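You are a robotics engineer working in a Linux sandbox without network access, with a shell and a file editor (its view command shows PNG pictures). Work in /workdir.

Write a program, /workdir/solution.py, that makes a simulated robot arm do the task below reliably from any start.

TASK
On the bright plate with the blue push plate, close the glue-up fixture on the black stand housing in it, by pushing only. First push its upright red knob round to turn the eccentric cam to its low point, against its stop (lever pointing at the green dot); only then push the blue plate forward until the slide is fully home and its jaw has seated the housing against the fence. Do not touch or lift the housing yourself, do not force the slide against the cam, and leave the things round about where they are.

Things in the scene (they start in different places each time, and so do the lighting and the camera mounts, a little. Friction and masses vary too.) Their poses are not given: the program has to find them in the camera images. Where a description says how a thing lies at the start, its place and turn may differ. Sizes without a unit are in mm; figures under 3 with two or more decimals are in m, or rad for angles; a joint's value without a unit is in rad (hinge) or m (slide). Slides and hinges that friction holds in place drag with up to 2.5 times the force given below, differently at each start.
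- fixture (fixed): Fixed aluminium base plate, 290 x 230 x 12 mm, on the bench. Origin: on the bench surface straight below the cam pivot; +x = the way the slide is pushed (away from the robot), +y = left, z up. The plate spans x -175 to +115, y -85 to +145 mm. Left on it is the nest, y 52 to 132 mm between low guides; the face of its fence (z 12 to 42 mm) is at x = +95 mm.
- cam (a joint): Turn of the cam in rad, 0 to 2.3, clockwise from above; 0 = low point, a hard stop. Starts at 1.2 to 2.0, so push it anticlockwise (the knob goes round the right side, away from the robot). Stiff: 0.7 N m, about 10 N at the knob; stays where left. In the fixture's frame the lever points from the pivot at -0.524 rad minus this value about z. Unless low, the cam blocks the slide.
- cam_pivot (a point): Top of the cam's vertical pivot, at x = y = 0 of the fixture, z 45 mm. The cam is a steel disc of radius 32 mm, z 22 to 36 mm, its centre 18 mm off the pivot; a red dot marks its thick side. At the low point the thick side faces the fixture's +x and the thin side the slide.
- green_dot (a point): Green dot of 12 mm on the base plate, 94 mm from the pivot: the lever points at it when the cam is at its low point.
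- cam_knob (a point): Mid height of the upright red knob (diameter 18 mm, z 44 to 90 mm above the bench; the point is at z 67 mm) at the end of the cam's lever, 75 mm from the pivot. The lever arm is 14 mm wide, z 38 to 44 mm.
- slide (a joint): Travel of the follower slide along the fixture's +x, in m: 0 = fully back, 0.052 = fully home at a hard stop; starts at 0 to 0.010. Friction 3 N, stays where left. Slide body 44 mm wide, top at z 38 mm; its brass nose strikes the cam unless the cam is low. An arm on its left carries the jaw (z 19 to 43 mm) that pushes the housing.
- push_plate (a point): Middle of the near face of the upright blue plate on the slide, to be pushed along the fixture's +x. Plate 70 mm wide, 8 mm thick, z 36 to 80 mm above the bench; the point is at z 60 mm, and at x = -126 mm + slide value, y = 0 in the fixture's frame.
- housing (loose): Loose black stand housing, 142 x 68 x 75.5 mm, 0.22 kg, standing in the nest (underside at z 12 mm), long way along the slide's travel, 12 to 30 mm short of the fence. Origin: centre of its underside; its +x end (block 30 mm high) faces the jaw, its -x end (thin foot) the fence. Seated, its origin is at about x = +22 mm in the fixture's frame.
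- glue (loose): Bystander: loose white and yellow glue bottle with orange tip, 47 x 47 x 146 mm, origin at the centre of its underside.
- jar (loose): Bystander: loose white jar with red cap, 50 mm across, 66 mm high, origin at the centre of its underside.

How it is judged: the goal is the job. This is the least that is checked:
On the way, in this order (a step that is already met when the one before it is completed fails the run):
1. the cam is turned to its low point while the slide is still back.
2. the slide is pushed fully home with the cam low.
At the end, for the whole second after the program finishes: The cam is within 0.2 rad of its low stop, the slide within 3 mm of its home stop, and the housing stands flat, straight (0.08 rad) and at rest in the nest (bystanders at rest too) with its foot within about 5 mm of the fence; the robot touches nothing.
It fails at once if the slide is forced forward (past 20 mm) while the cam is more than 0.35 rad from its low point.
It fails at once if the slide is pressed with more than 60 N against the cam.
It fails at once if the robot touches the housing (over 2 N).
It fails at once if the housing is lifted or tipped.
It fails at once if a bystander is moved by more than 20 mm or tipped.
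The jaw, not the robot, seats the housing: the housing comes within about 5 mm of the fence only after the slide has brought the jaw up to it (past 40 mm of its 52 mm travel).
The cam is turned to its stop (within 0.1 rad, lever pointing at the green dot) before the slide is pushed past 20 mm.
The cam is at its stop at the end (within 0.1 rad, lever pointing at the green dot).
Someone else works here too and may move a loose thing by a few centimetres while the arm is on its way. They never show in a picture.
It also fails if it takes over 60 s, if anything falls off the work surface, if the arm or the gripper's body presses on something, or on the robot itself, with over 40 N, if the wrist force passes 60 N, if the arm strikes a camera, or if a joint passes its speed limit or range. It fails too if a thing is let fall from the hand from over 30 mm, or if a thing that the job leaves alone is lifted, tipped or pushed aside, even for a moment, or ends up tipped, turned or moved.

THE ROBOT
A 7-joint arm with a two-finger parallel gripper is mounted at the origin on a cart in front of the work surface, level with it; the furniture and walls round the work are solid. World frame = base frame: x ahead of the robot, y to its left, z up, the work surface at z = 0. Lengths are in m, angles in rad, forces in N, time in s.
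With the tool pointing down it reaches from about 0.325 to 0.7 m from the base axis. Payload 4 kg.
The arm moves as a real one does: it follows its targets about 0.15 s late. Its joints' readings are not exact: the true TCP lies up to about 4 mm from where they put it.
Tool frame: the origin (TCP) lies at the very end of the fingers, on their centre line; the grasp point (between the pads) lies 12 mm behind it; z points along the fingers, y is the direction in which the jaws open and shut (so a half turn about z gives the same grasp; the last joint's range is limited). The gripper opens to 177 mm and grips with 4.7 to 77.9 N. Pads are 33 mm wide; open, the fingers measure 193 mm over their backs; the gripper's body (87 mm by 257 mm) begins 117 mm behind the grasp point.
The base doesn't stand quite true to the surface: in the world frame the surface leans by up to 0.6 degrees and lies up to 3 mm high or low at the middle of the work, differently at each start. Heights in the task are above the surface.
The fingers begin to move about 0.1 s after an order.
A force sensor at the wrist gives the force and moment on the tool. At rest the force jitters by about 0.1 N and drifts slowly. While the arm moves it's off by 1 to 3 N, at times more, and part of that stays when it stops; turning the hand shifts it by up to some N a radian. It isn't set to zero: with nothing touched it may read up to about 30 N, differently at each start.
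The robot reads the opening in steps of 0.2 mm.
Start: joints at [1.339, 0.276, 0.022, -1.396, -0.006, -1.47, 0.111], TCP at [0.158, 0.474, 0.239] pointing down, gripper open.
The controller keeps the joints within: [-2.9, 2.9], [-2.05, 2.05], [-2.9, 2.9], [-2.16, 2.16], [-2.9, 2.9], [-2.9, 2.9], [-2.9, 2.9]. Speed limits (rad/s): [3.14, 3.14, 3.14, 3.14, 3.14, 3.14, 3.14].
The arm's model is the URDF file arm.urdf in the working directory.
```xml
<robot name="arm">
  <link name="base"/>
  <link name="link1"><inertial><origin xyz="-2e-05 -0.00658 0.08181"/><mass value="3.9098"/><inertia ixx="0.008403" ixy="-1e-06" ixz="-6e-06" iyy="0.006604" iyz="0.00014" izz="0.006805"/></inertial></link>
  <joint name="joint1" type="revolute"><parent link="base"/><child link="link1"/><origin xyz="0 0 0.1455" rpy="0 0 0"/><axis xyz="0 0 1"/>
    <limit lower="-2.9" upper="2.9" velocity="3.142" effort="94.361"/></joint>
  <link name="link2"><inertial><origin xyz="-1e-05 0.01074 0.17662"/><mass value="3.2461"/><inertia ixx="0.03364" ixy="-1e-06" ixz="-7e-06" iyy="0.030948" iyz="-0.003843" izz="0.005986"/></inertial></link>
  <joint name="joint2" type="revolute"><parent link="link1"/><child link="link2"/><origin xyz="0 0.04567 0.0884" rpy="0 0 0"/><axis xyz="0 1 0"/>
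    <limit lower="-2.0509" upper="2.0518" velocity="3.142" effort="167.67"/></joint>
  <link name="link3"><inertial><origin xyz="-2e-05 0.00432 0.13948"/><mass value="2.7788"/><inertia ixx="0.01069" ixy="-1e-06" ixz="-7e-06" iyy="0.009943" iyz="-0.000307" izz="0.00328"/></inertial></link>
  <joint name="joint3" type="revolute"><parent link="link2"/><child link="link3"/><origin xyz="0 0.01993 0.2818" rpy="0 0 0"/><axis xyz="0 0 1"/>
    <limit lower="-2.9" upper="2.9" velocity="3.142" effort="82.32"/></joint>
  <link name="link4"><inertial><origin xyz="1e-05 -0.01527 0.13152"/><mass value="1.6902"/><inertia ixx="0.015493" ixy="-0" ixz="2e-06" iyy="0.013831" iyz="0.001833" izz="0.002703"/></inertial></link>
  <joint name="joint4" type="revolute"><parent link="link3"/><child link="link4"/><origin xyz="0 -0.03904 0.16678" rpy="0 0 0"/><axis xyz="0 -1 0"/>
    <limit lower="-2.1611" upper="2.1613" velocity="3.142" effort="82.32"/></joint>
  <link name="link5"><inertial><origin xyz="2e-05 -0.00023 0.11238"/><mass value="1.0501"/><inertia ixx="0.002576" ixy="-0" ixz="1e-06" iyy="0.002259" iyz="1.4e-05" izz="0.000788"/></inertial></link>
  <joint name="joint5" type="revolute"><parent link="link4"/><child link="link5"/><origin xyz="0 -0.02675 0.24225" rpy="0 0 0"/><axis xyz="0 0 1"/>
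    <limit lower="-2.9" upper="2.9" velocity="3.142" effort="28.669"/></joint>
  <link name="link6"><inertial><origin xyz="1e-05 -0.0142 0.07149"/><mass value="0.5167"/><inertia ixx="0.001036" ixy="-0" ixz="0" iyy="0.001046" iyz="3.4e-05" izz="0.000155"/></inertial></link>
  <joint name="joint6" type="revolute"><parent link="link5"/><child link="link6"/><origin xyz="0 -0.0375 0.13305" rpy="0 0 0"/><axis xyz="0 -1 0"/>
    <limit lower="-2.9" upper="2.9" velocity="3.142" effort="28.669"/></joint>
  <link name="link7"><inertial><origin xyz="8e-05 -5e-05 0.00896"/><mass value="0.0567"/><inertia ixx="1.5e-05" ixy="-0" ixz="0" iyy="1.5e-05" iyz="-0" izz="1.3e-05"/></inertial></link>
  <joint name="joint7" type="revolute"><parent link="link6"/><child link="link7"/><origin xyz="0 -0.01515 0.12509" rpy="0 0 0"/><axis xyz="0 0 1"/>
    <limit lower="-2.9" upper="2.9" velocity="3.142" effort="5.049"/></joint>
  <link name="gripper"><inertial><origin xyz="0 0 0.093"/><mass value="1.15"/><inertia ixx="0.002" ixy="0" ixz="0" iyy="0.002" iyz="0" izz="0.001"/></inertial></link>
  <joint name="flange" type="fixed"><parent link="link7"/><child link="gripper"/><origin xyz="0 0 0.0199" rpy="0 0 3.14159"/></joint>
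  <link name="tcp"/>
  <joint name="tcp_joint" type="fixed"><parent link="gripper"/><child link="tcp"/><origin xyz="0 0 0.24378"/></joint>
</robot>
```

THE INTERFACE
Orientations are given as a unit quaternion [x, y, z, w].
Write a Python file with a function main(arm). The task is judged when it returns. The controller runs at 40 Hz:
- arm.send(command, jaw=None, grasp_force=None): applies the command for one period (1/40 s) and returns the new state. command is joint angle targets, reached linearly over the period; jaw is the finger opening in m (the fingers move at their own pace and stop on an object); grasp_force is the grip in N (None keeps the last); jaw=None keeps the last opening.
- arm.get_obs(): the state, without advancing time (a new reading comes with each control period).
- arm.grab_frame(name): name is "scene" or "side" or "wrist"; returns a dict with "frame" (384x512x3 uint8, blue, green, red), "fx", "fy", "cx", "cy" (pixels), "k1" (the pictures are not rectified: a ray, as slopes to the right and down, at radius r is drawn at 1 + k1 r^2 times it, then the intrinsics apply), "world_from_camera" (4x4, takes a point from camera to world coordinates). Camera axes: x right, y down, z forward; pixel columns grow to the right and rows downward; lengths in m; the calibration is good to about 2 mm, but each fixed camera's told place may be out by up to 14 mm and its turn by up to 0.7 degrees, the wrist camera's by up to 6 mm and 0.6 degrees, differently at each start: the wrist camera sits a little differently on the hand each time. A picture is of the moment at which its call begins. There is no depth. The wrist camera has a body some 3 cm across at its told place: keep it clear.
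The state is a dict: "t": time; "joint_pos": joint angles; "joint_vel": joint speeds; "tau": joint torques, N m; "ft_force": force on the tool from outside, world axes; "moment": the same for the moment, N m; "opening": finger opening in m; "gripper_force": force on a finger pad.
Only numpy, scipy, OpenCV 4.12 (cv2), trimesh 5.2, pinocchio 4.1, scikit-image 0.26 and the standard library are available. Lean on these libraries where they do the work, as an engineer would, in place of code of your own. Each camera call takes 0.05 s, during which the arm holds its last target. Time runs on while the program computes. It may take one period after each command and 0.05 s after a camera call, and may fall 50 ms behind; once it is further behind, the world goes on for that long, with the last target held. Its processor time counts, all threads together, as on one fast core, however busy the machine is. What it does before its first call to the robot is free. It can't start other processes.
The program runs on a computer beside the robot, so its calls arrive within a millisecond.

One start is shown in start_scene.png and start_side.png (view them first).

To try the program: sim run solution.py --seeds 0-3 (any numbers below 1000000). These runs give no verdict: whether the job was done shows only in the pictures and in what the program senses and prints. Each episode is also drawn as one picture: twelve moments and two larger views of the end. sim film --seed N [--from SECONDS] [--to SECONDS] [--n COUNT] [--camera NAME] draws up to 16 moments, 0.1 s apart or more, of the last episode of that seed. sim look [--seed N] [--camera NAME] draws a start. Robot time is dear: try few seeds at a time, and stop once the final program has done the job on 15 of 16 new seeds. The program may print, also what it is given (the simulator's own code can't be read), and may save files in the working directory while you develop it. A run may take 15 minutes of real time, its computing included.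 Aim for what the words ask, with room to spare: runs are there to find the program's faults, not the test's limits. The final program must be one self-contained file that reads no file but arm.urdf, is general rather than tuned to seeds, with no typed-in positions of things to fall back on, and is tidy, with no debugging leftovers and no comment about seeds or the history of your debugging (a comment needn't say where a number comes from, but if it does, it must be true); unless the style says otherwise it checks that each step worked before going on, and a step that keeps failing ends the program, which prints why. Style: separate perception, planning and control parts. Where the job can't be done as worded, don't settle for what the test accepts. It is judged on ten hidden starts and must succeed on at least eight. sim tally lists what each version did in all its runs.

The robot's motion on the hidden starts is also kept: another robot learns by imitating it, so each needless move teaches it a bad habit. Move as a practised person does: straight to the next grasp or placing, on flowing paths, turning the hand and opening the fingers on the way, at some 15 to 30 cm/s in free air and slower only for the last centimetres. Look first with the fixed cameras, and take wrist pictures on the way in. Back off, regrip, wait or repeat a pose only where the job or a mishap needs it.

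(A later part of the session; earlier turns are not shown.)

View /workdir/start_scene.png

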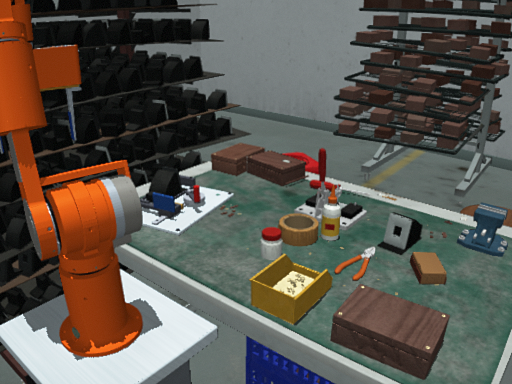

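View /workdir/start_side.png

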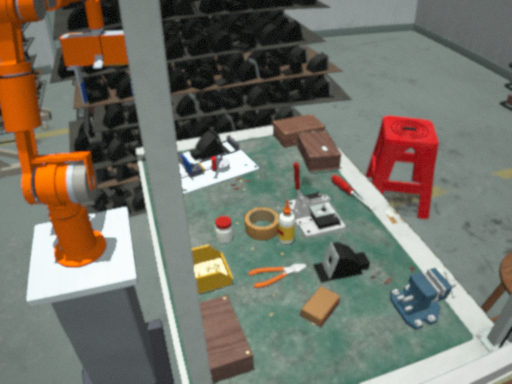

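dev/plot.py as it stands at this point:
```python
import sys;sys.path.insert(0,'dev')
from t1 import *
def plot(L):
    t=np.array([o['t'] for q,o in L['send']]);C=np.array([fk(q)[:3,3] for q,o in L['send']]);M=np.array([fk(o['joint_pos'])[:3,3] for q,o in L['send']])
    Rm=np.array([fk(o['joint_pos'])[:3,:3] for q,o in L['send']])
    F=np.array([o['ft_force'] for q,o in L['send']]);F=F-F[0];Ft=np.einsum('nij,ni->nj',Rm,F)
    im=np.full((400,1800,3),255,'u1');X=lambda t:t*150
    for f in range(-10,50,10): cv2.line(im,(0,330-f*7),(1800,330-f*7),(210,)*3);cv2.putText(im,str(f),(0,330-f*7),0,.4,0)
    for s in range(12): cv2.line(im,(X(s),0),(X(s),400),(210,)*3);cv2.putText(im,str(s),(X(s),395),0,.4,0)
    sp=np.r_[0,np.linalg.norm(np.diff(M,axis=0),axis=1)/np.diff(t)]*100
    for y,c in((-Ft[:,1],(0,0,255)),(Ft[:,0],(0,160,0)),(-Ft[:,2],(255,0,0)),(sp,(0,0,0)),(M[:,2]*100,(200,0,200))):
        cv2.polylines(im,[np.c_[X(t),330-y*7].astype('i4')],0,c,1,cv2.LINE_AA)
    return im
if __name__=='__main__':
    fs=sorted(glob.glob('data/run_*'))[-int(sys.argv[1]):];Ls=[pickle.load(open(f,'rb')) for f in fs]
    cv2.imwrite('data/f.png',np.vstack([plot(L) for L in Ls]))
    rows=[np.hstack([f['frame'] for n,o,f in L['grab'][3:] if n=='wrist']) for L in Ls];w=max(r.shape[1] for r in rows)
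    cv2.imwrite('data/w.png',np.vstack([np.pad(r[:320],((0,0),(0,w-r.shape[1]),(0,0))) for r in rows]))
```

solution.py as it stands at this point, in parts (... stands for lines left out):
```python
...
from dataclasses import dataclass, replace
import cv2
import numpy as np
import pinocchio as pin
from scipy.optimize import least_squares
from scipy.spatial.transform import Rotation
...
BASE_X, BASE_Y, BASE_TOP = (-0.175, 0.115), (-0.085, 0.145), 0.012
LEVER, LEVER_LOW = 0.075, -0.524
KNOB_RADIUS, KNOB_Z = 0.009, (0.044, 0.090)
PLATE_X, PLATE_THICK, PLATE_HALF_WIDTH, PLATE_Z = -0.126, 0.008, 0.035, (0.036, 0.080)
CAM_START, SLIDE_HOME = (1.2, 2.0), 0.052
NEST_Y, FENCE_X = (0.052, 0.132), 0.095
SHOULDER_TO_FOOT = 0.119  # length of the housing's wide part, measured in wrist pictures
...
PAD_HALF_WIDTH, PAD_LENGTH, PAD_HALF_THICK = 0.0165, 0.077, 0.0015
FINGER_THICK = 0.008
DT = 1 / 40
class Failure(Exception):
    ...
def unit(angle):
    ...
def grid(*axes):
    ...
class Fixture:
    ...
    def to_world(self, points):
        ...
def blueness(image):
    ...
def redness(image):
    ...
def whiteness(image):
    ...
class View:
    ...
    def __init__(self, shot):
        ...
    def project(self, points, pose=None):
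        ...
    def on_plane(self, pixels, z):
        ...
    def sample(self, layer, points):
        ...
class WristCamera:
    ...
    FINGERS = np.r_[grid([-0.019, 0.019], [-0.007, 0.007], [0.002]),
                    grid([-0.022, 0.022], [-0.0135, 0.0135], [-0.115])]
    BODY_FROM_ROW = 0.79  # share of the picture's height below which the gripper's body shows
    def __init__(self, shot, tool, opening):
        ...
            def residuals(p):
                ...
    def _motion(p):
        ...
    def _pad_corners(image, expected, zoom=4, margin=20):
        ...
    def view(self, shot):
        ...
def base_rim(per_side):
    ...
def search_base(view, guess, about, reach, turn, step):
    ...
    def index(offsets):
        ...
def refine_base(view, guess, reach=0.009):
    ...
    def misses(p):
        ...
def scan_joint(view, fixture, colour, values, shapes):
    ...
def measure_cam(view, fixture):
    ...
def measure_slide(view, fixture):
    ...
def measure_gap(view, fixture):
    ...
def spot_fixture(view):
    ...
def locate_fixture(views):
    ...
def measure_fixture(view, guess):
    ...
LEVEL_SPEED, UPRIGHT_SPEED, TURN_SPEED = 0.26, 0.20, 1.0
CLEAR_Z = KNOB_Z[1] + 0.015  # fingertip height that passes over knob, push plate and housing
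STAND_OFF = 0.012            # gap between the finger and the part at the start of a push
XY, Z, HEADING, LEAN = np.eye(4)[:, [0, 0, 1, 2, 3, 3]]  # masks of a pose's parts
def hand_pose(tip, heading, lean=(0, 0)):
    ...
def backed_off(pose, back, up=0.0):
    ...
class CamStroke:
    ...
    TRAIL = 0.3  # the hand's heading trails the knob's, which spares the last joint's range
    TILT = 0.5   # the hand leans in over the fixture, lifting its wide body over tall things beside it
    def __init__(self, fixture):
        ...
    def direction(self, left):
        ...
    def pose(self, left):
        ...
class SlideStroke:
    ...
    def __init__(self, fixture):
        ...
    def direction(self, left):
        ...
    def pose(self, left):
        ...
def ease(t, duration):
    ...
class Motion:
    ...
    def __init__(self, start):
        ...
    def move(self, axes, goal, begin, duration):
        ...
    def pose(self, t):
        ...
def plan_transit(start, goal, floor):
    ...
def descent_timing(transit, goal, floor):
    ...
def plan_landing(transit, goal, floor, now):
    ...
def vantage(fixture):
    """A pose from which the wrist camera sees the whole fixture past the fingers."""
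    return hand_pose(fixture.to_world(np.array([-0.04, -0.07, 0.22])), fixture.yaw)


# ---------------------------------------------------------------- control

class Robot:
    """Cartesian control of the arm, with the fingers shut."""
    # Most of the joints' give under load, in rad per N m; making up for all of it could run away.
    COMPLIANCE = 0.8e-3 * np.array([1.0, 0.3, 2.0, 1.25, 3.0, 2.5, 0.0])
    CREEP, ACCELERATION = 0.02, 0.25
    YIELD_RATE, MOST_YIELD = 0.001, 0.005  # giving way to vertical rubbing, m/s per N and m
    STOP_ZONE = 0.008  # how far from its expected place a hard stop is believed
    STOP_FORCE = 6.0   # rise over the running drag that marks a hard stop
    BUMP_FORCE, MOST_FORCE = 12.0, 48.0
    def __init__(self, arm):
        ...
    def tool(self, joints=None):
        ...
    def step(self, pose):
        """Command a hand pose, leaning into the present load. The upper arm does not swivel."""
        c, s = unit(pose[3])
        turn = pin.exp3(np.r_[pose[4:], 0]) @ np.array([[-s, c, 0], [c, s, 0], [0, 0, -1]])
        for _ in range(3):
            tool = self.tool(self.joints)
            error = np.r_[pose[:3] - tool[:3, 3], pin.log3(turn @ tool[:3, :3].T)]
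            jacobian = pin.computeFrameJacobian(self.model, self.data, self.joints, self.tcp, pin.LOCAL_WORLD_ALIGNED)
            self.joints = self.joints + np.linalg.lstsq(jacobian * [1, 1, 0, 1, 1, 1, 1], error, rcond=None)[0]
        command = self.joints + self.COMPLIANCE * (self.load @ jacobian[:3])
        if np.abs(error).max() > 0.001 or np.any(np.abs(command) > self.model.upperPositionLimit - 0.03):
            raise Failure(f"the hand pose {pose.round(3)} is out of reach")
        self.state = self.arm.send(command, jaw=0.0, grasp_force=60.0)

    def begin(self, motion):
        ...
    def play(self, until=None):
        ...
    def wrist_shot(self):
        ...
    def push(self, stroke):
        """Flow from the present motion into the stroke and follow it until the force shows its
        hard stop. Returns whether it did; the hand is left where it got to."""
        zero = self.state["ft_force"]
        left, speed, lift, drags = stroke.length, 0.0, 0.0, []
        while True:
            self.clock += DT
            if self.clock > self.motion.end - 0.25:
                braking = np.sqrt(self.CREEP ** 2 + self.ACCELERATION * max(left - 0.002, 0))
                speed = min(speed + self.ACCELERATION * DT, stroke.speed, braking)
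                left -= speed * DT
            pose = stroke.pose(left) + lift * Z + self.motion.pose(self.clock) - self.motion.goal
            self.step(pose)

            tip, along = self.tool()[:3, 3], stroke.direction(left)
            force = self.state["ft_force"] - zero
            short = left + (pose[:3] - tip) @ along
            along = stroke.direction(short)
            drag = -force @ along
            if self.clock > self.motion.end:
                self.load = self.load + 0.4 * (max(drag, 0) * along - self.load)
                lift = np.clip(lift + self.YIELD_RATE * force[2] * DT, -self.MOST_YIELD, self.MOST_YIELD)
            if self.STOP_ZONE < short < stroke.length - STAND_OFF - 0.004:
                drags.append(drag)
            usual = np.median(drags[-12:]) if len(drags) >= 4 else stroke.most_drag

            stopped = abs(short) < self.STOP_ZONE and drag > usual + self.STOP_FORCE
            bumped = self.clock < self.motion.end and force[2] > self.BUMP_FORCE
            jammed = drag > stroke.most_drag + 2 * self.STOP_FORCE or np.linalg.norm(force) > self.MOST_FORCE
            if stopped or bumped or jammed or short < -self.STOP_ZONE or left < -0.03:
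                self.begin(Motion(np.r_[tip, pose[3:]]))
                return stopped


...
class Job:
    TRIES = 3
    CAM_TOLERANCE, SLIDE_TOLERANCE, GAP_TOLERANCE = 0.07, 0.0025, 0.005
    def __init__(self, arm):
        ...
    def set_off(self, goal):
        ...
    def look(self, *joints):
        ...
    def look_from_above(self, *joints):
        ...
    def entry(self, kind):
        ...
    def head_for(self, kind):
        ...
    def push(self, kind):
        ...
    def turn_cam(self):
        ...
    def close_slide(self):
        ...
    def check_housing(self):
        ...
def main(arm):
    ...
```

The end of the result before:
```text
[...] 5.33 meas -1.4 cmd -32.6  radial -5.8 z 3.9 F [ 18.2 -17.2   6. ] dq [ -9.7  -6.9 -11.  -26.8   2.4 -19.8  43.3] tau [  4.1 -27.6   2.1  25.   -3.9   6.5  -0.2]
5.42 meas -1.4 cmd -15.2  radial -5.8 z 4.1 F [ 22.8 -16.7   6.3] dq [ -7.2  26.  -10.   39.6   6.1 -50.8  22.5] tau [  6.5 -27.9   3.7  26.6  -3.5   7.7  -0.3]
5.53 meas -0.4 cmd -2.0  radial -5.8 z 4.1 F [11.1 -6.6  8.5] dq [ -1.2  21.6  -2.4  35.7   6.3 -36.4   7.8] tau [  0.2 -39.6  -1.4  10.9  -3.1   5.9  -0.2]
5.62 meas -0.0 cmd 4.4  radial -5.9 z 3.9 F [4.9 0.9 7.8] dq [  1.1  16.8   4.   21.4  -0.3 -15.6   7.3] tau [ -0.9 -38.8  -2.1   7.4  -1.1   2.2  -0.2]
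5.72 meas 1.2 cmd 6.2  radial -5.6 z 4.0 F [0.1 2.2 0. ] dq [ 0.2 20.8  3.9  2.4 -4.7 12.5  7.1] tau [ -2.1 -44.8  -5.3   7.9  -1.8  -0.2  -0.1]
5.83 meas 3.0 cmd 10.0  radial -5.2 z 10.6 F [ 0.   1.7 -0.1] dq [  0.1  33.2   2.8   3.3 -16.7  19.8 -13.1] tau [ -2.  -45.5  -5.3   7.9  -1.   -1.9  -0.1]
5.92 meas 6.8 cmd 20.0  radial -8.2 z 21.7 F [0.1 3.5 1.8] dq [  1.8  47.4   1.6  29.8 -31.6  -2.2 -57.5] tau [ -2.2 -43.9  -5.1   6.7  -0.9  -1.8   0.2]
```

```bash
cd /workdir; python - <<'E'
s=open('solution.py').read()
def rep(a,b):
    global s
    assert s.count(a)==1,a
    s=s.replace(a,b)
rep('''        left, speed, lift, drags = stroke.length, 0.0, 0.0, []
''','''        marks = np.linspace(-2 * self.OVERRUN, stroke.length, 30)
        path = make_interp_spline(marks, [stroke.pose(mark)[:2] for mark in marks])
        marks = np.arange(marks[0], marks[-1], 0.0002)
        path = path(marks)
        left = short = stroke.length  # what remains of the stroke, for the target and for the real finger
        speed, lift, drags = 0.0, 0.0, []
''')
s=s.replace('''        marks = np.linspace(-2 * self.OVERRUN, stroke.length, 30)
        path = make_interp_spline(marks, [stroke.pose(mark)[:2] for mark in marks])
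        marks = np.arange(marks[0], marks[-1], 0.0002)
        path = path(marks)
''','''        marks = np.arange(stroke.length, -self.OVERRUN - 0.002, -0.001)
        path = np.array([stroke.pose(mark)[:2] for mark in marks])
''')
rep('''                braking = np.sqrt(self.CREEP ** 2 + self.ACCELERATION * max(left - 0.002, 0))
''','''                room = max(short - self.LAG * speed - 0.003, 0)
                braking = np.sqrt(self.CREEP ** 2 + self.ACCELERATION * room)
''')
rep('''            tip, along = self.tool()[:3, 3], stroke.direction(left)
''','''            tip = self.tool()[:3, 3]
''')
rep("short = left + (pose[:3] - tip) @ along","short = marks[np.linalg.norm(path - tip[:2], axis=1).argmin()]")
rep("stopped = abs(short) < self","stopped = short < self")
rep("short < -self.STOP_ZONE or left < -0.03:","short < -self.OVERRUN or left < -4 * self.OVERRUN:")
rep('''    STOP_ZONE = 0.008  # how far from its expected place a hard stop is believed
''','''    STOP_ZONE = 0.008  # how far short of its expected place a hard stop is believed
    OVERRUN = 0.013    # how far past that place it is still sought
''')
rep("CREEP, ACCELERATION = 0.02, 0.25","CREEP, ACCELERATION, LAG = 0.02, 0.25, 0.15")
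rep("leaning into the present load","making up for the present load")
open('solution.py','w').write(s)
E
python -c "
import solution as s,time
k=s.CamStroke(s.Fixture(.5,.1,0,.2,2.,0));t=time.process_time();[k.pose(.01) for _ in range(180)];print(time.process_time()-t)"
cat solution.py dev/tail.py > dev/logged.py; sim run dev/logged.py --seeds 1002,54; python dev/plot.py 2
```

View /workdir/data/f.png

```text
0.006016204000000025
seed 1002: ran (11.57 s)
  peaks (forces smoothed over 0.04 s; joint_speed as a share of its limit): {'wrist_N': 17.87, 'joint_speed': 0.61}
  printed:
    coarse x567.5 y84.5 z0.0 yaw0.297 cam 1.904 sl None
    seen x573.5 y82.0 z-1.0 yaw0.247 cam 1.844 sl 4.4
    push True t 6.10 short -5.5 load 13.5 q7 -2.19
    seen x573.0 y83.9 z-0.2 yaw0.234 cam -0.012 sl 4.8
    push True t 9.30 short -0.9 load 12.2 q7 -1.56
    seen x574.4 y83.8 z-1.5 yaw0.249 cam -0.013 sl 52.9
    Closed: cam -0.01 rad, slide 52.9 mm, housing 2.0 mm from the fence.
seed 54: ran (10.37 s)
  peaks (forces smoothed over 0.04 s; joint_speed as a share of its limit): {'wrist_N': 28.24, 'joint_speed': 0.56}
  printed:
    coarse x483.5 y262.3 z0.0 yaw0.373 cam 1.975 sl None
    seen x488.4 y275.1 z-1.9 yaw0.321 cam 1.919 sl 8.8
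    push True t 5.17 short -2.8 load 17.7 q7 -1.92
    seen x486.1 y276.4 z-1.2 yaw0.319 cam 0.006 sl 9.1
    push True t 8.10 short -0.3 load 10.5 q7 -1.22
    seen x486.8 y276.6 z-1.8 yaw0.326 cam 0.006 sl 52.7
    Closed: cam 0.01 rad, slide 52.7 mm, housing 1.5 mm from the fence.
seed 54 drawn, picture: /workdir/pics/film_32_54.png
seed 1002 drawn, picture: /workdir/pics/film_32_1002.png
2 run
```

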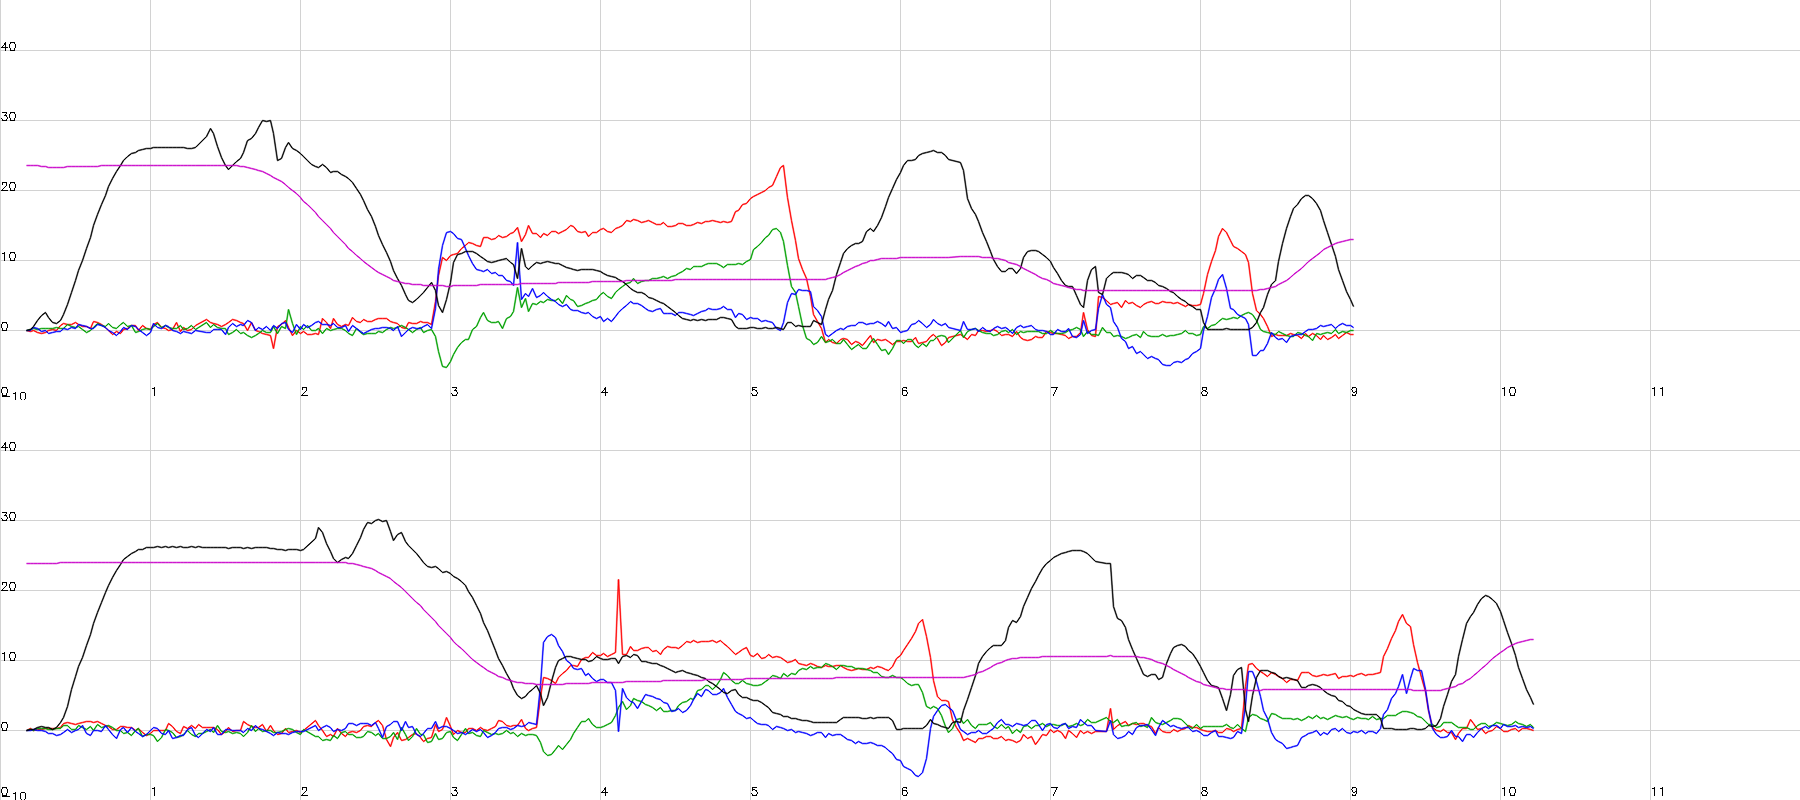

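```bash
cd /workdir; sim run solution.py --seeds 2000-2007 | grep -v printed
```

```text
seed 2000: ran (11.05 s)
  peaks (forces smoothed over 0.04 s; joint_speed as a share of its limit): {'wrist_N': 22.42, 'joint_speed': 0.59}
    Closed: cam -0.01 rad, slide 53.5 mm, housing 1.5 mm from the fence.
seed 2001: ran (10.75 s)
  peaks (forces smoothed over 0.04 s; joint_speed as a share of its limit): {'wrist_N': 20.63, 'joint_speed': 0.56}
    Closed: cam -0.02 rad, slide 53.1 mm, housing 2.5 mm from the fence.
seed 2002: ran (11.1 s)
  peaks (forces smoothed over 0.04 s; joint_speed as a share of its limit): {'wrist_N': 21.99, 'joint_speed': 0.59}
    Closed: cam -0.01 rad, slide 53.5 mm, housing 1.0 mm from the fence.
seed 2003: ran (10.05 s)
  peaks (forces smoothed over 0.04 s; joint_speed as a share of its limit): {'wrist_N': 21.81, 'joint_speed': 0.67}
    Closed: cam -0.01 rad, slide 53.1 mm, housing 2.3 mm from the fence.
seed 2004: ran (10.5 s)
  peaks (forces smoothed over 0.04 s; joint_speed as a share of its limit): {'wrist_N': 23.58, 'joint_speed': 0.66}
    Closed: cam -0.00 rad, slide 52.9 mm, housing 2.5 mm from the fence.
seed 2005: ran (10.55 s)
  peaks (forces smoothed over 0.04 s; joint_speed as a share of its limit): {'wrist_N': 24.26, 'joint_speed': 0.61}
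    Closed: cam 0.01 rad, slide 50.9 mm, housing 2.5 mm from the fence.
seed 2006: ran (10.75 s)
  peaks (forces smoothed over 0.04 s; joint_speed as a share of its limit): {'wrist_N': 25.29, 'joint_speed': 0.56}
    Closed: cam -0.01 rad, slide 52.8 mm, housing 1.8 mm from the fence.
seed 2007: ran (10.85 s)
  peaks (forces smoothed over 0.04 s; joint_speed as a share of its limit): {'wrist_N': 23.56, 'joint_speed': 0.58}
    Closed: cam 0.01 rad, slide 51.7 mm, housing 1.5 mm from the fence.
seed 2000 drawn, picture: /workdir/pics/film_40_2000.png
seed 2001 drawn, picture: /workdir/pics/film_40_2001.png
seed 2002 drawn, picture: /workdir/pics/film_40_2002.png
seed 2003 drawn, picture: /workdir/pics/film_40_2003.png
seed 2004 drawn, picture: /workdir/pics/film_40_2004.png
seed 2005 drawn, picture: /workdir/pics/film_40_2005.png
seed 2006 drawn, picture: /workdir/pics/film_40_2006.png
seed 2007 drawn, picture: /workdir/pics/film_40_2007.png
8 run
```

```bash
cd /workdir; sim run solution.py --seeds 2008-2015 | grep -v -e printed -e drawn; sim tally; python -c "
import cv2,glob,numpy as np
I=[cv2.imread(glob.glob(f'pics/film_*_{s}.png')[0]) for s in range(2000,2016)]
cv2.imwrite('data/e.png',np.vstack([np.hstack([i[700:1040,150:600] for i in I[k:k+4]]) for k in range(0,16,4)]))
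T=[np.hstack([cv2.resize(i[y+80:y+170,x+90:x+220],None,fx=1.8,fy=1.8) for x,y in((0,0),(900,450))]) for i in I]
cv2.imwrite('data/b.png',np.vstack([np.hstack(T[k:k+4]) for k in range(0,16,4)]))"
```

View /workdir/data/e.png

View /workdir/data/b.png

```text
seed 2008: ran (9.77 s)
  peaks (forces smoothed over 0.04 s; joint_speed as a share of its limit): {'wrist_N': 24.17, 'joint_speed': 0.57}
    Closed: cam 0.01 rad, slide 53.0 mm, housing 1.0 mm from the fence.
seed 2009: ran (10.7 s)
  peaks (forces smoothed over 0.04 s; joint_speed as a share of its limit): {'wrist_N': 22.39, 'joint_speed': 0.62}
    Closed: cam -0.00 rad, slide 52.7 mm, housing 2.0 mm from the fence.
seed 2010: ran (9.92 s)
  peaks (forces smoothed over 0.04 s; joint_speed as a share of its limit): {'wrist_N': 27.13, 'joint_speed': 0.56}
    Closed: cam 0.01 rad, slide 53.1 mm, housing 1.5 mm from the fence.
seed 2011: ran (10.42 s)
  peaks (forces smoothed over 0.04 s; joint_speed as a share of its limit): {'wrist_N': 23.11, 'joint_speed': 0.61}
    Closed: cam 0.00 rad, slide 53.4 mm, housing 2.0 mm from the fence.
seed 2012: ran (10.92 s)
  peaks (forces smoothed over 0.04 s; joint_speed as a share of its limit): {'wrist_N': 20.68, 'joint_speed': 0.57}
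    Closed: cam -0.01 rad, slide 53.2 mm, housing 1.5 mm from the fence.
seed 2013: ran (10.65 s)
  peaks (forces smoothed over 0.04 s; joint_speed as a share of its limit): {'wrist_N': 23.63, 'joint_speed': 0.56}
    Closed: cam -0.00 rad, slide 52.5 mm, housing 1.5 mm from the fence.
seed 2014: ran (10.85 s)
  peaks (forces smoothed over 0.04 s; joint_speed as a share of its limit): {'wrist_N': 24.66, 'joint_speed': 0.59}
    Closed: cam 0.01 rad, slide 51.7 mm, housing 1.5 mm from the fence.
seed 2015: ran (10.32 s)
  peaks (forces smoothed over 0.04 s; joint_speed as a share of its limit): {'wrist_N': 20.75, 'joint_speed': 0.65}
    Closed: cam -0.01 rad, slide 54.7 mm, housing 2.0 mm from the fence.
8 run
version 1, dev/probe.py: 2 runs, on seeds 0-1; peak wrist force 0 N, highest fall 0 mm, largest shift of a thing to be left alone 0 mm
version 2, dev/probe2.py: 3 runs, on seeds 2-4; peak wrist force 4 N, highest fall 0 mm, largest shift of a thing to be left alone 0 mm
version 3, dev/logged.py: 2 runs, on seeds 2-3; peak wrist force 22 N, highest fall 0 mm, largest shift of a thing to be left alone 0 mm
version 4, dev/logged.py: 3 runs, on seeds 4-6; peak wrist force 22 N, highest fall 0 mm, largest shift of a thing to be left alone 0 mm
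version 5, dev/logged.py: 4 runs, on seeds 22,30,33,54; peak wrist force 47 N, highest fall 0 mm, largest shift of a thing to be left alone 0 mm
version 6, dev/logged.py: 4 runs, on seeds 22,25,53-54; peak wrist force 44 N, highest fall 0 mm, largest shift of a thing to be left alone 0 mm
version 7, dev/logged.py: 3 runs, on seeds 22,54,1002; peak wrist force 34 N, highest fall 0 mm, largest shift of a thing to be left alone 0 mm
version 8, dev/faulty.py: 1 runs, on seeds 25; peak wrist force 21 N, highest fall 0 mm, largest shift of a thing to be left alone 0 mm
version 9, solution.py: 8 runs, on seeds 1000-1007; peak wrist force 34 N, highest fall 0 mm, largest shift of a thing to be left alone 0 mm
version 10, dev/logged.py: 2 runs, on seeds 54,1002; peak wrist force 28 N, highest fall 0 mm, largest shift of a thing to be left alone 0 mm
version 11, solution.py as it stands: 16 runs, on seeds 2000-2015; peak wrist force 27 N, highest fall 0 mm, largest shift of a thing to be left alone 0 mm
```

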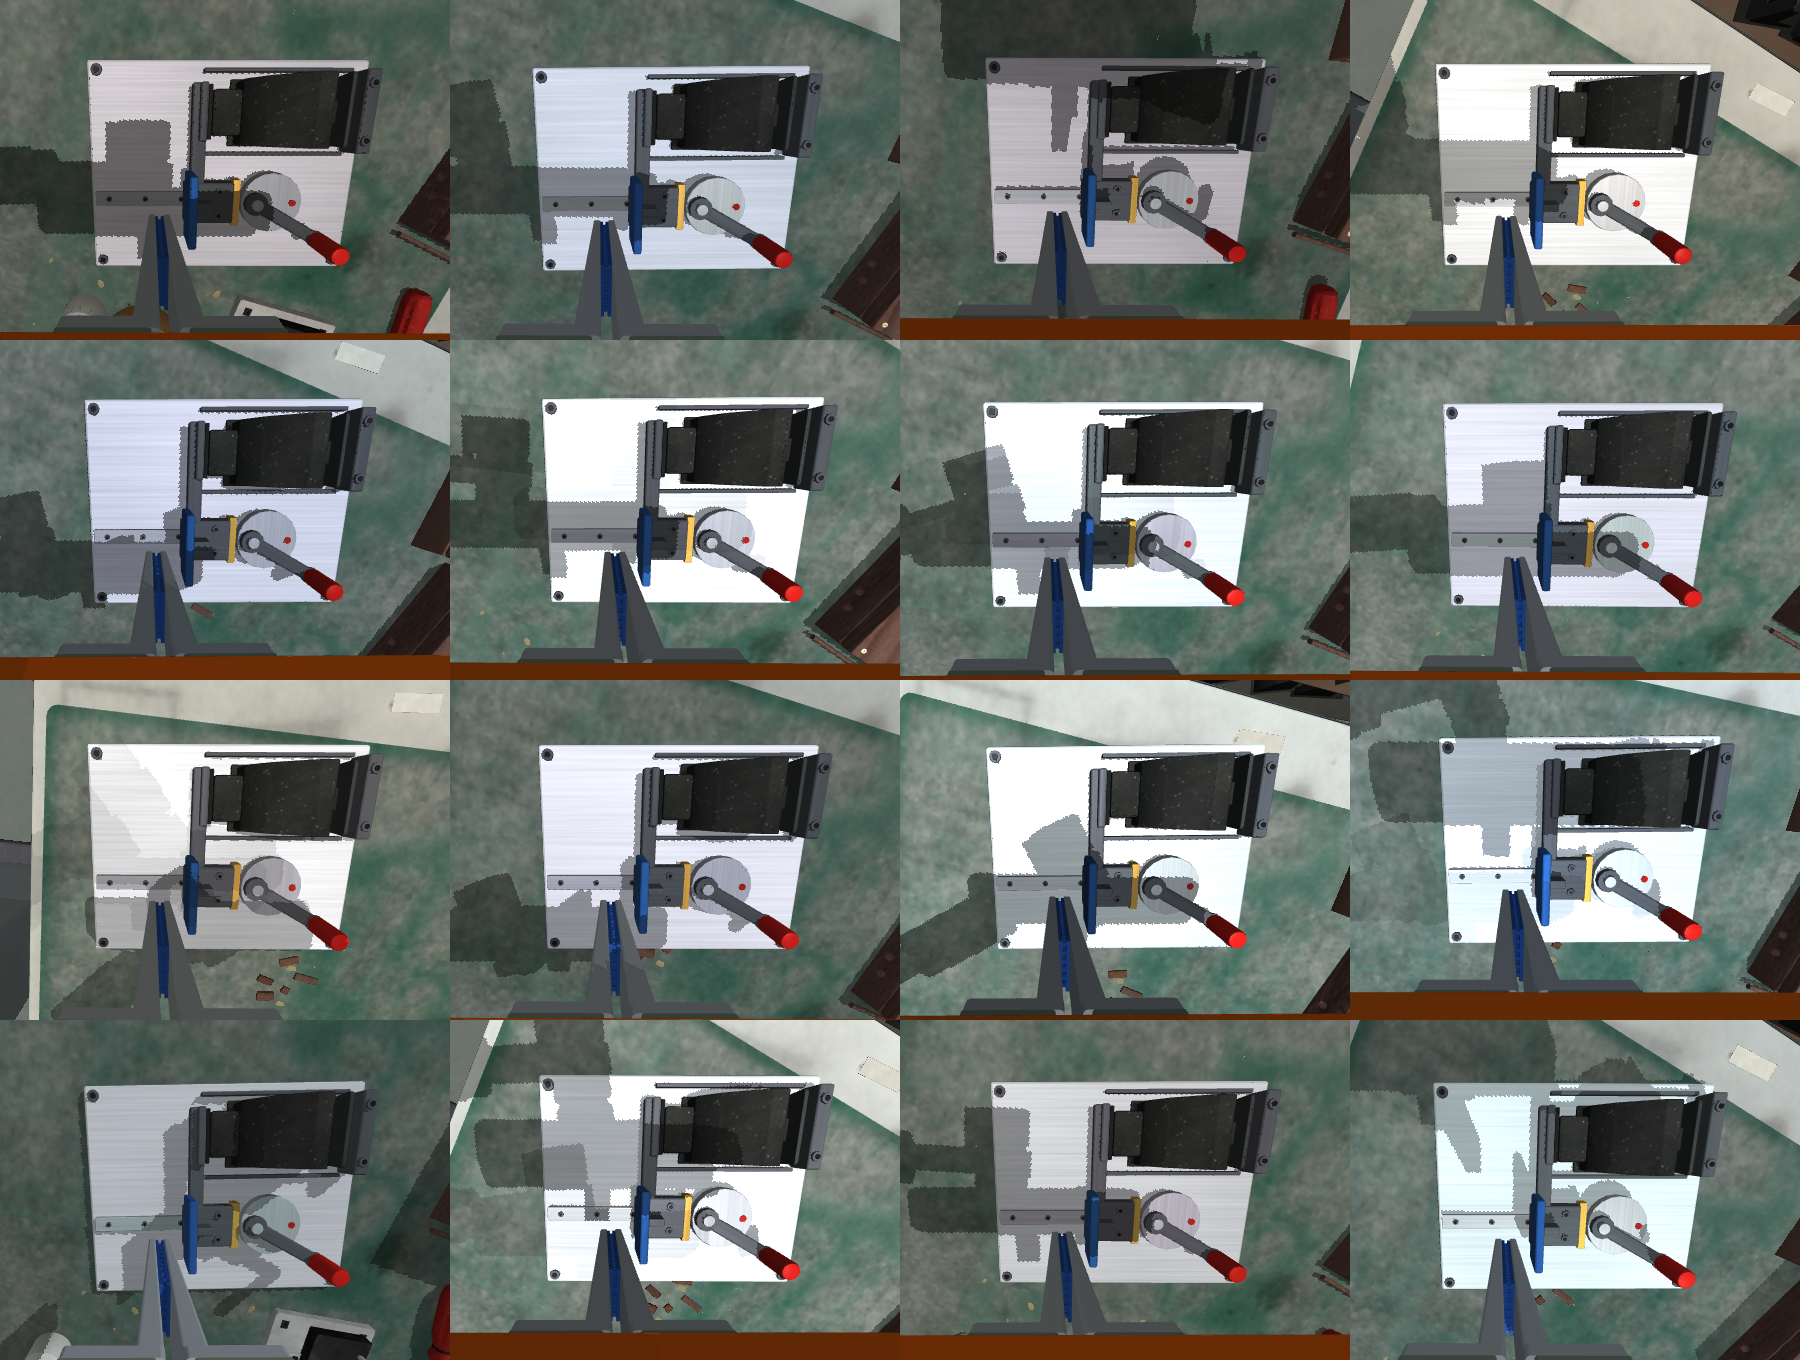

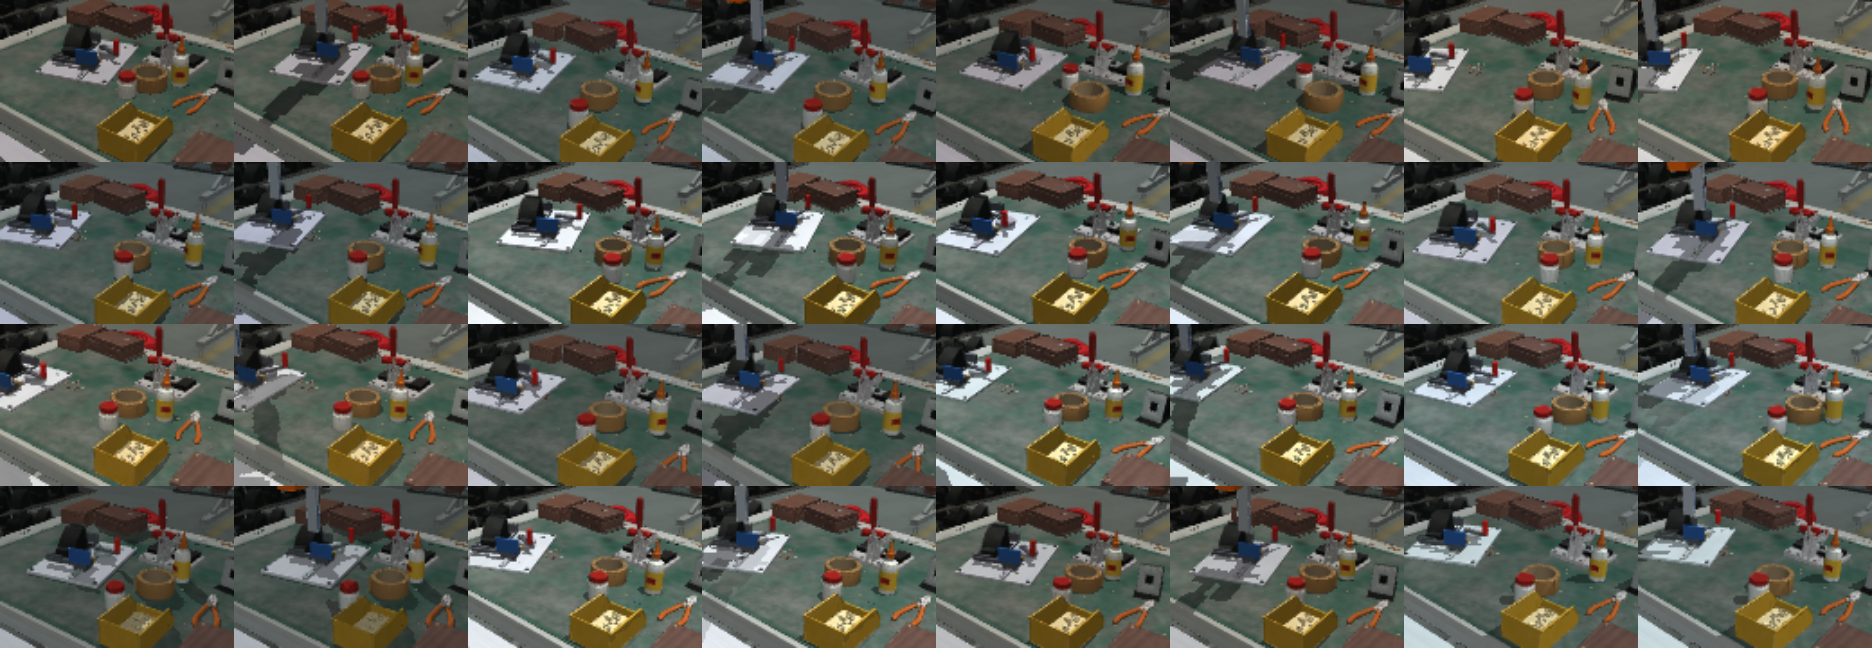

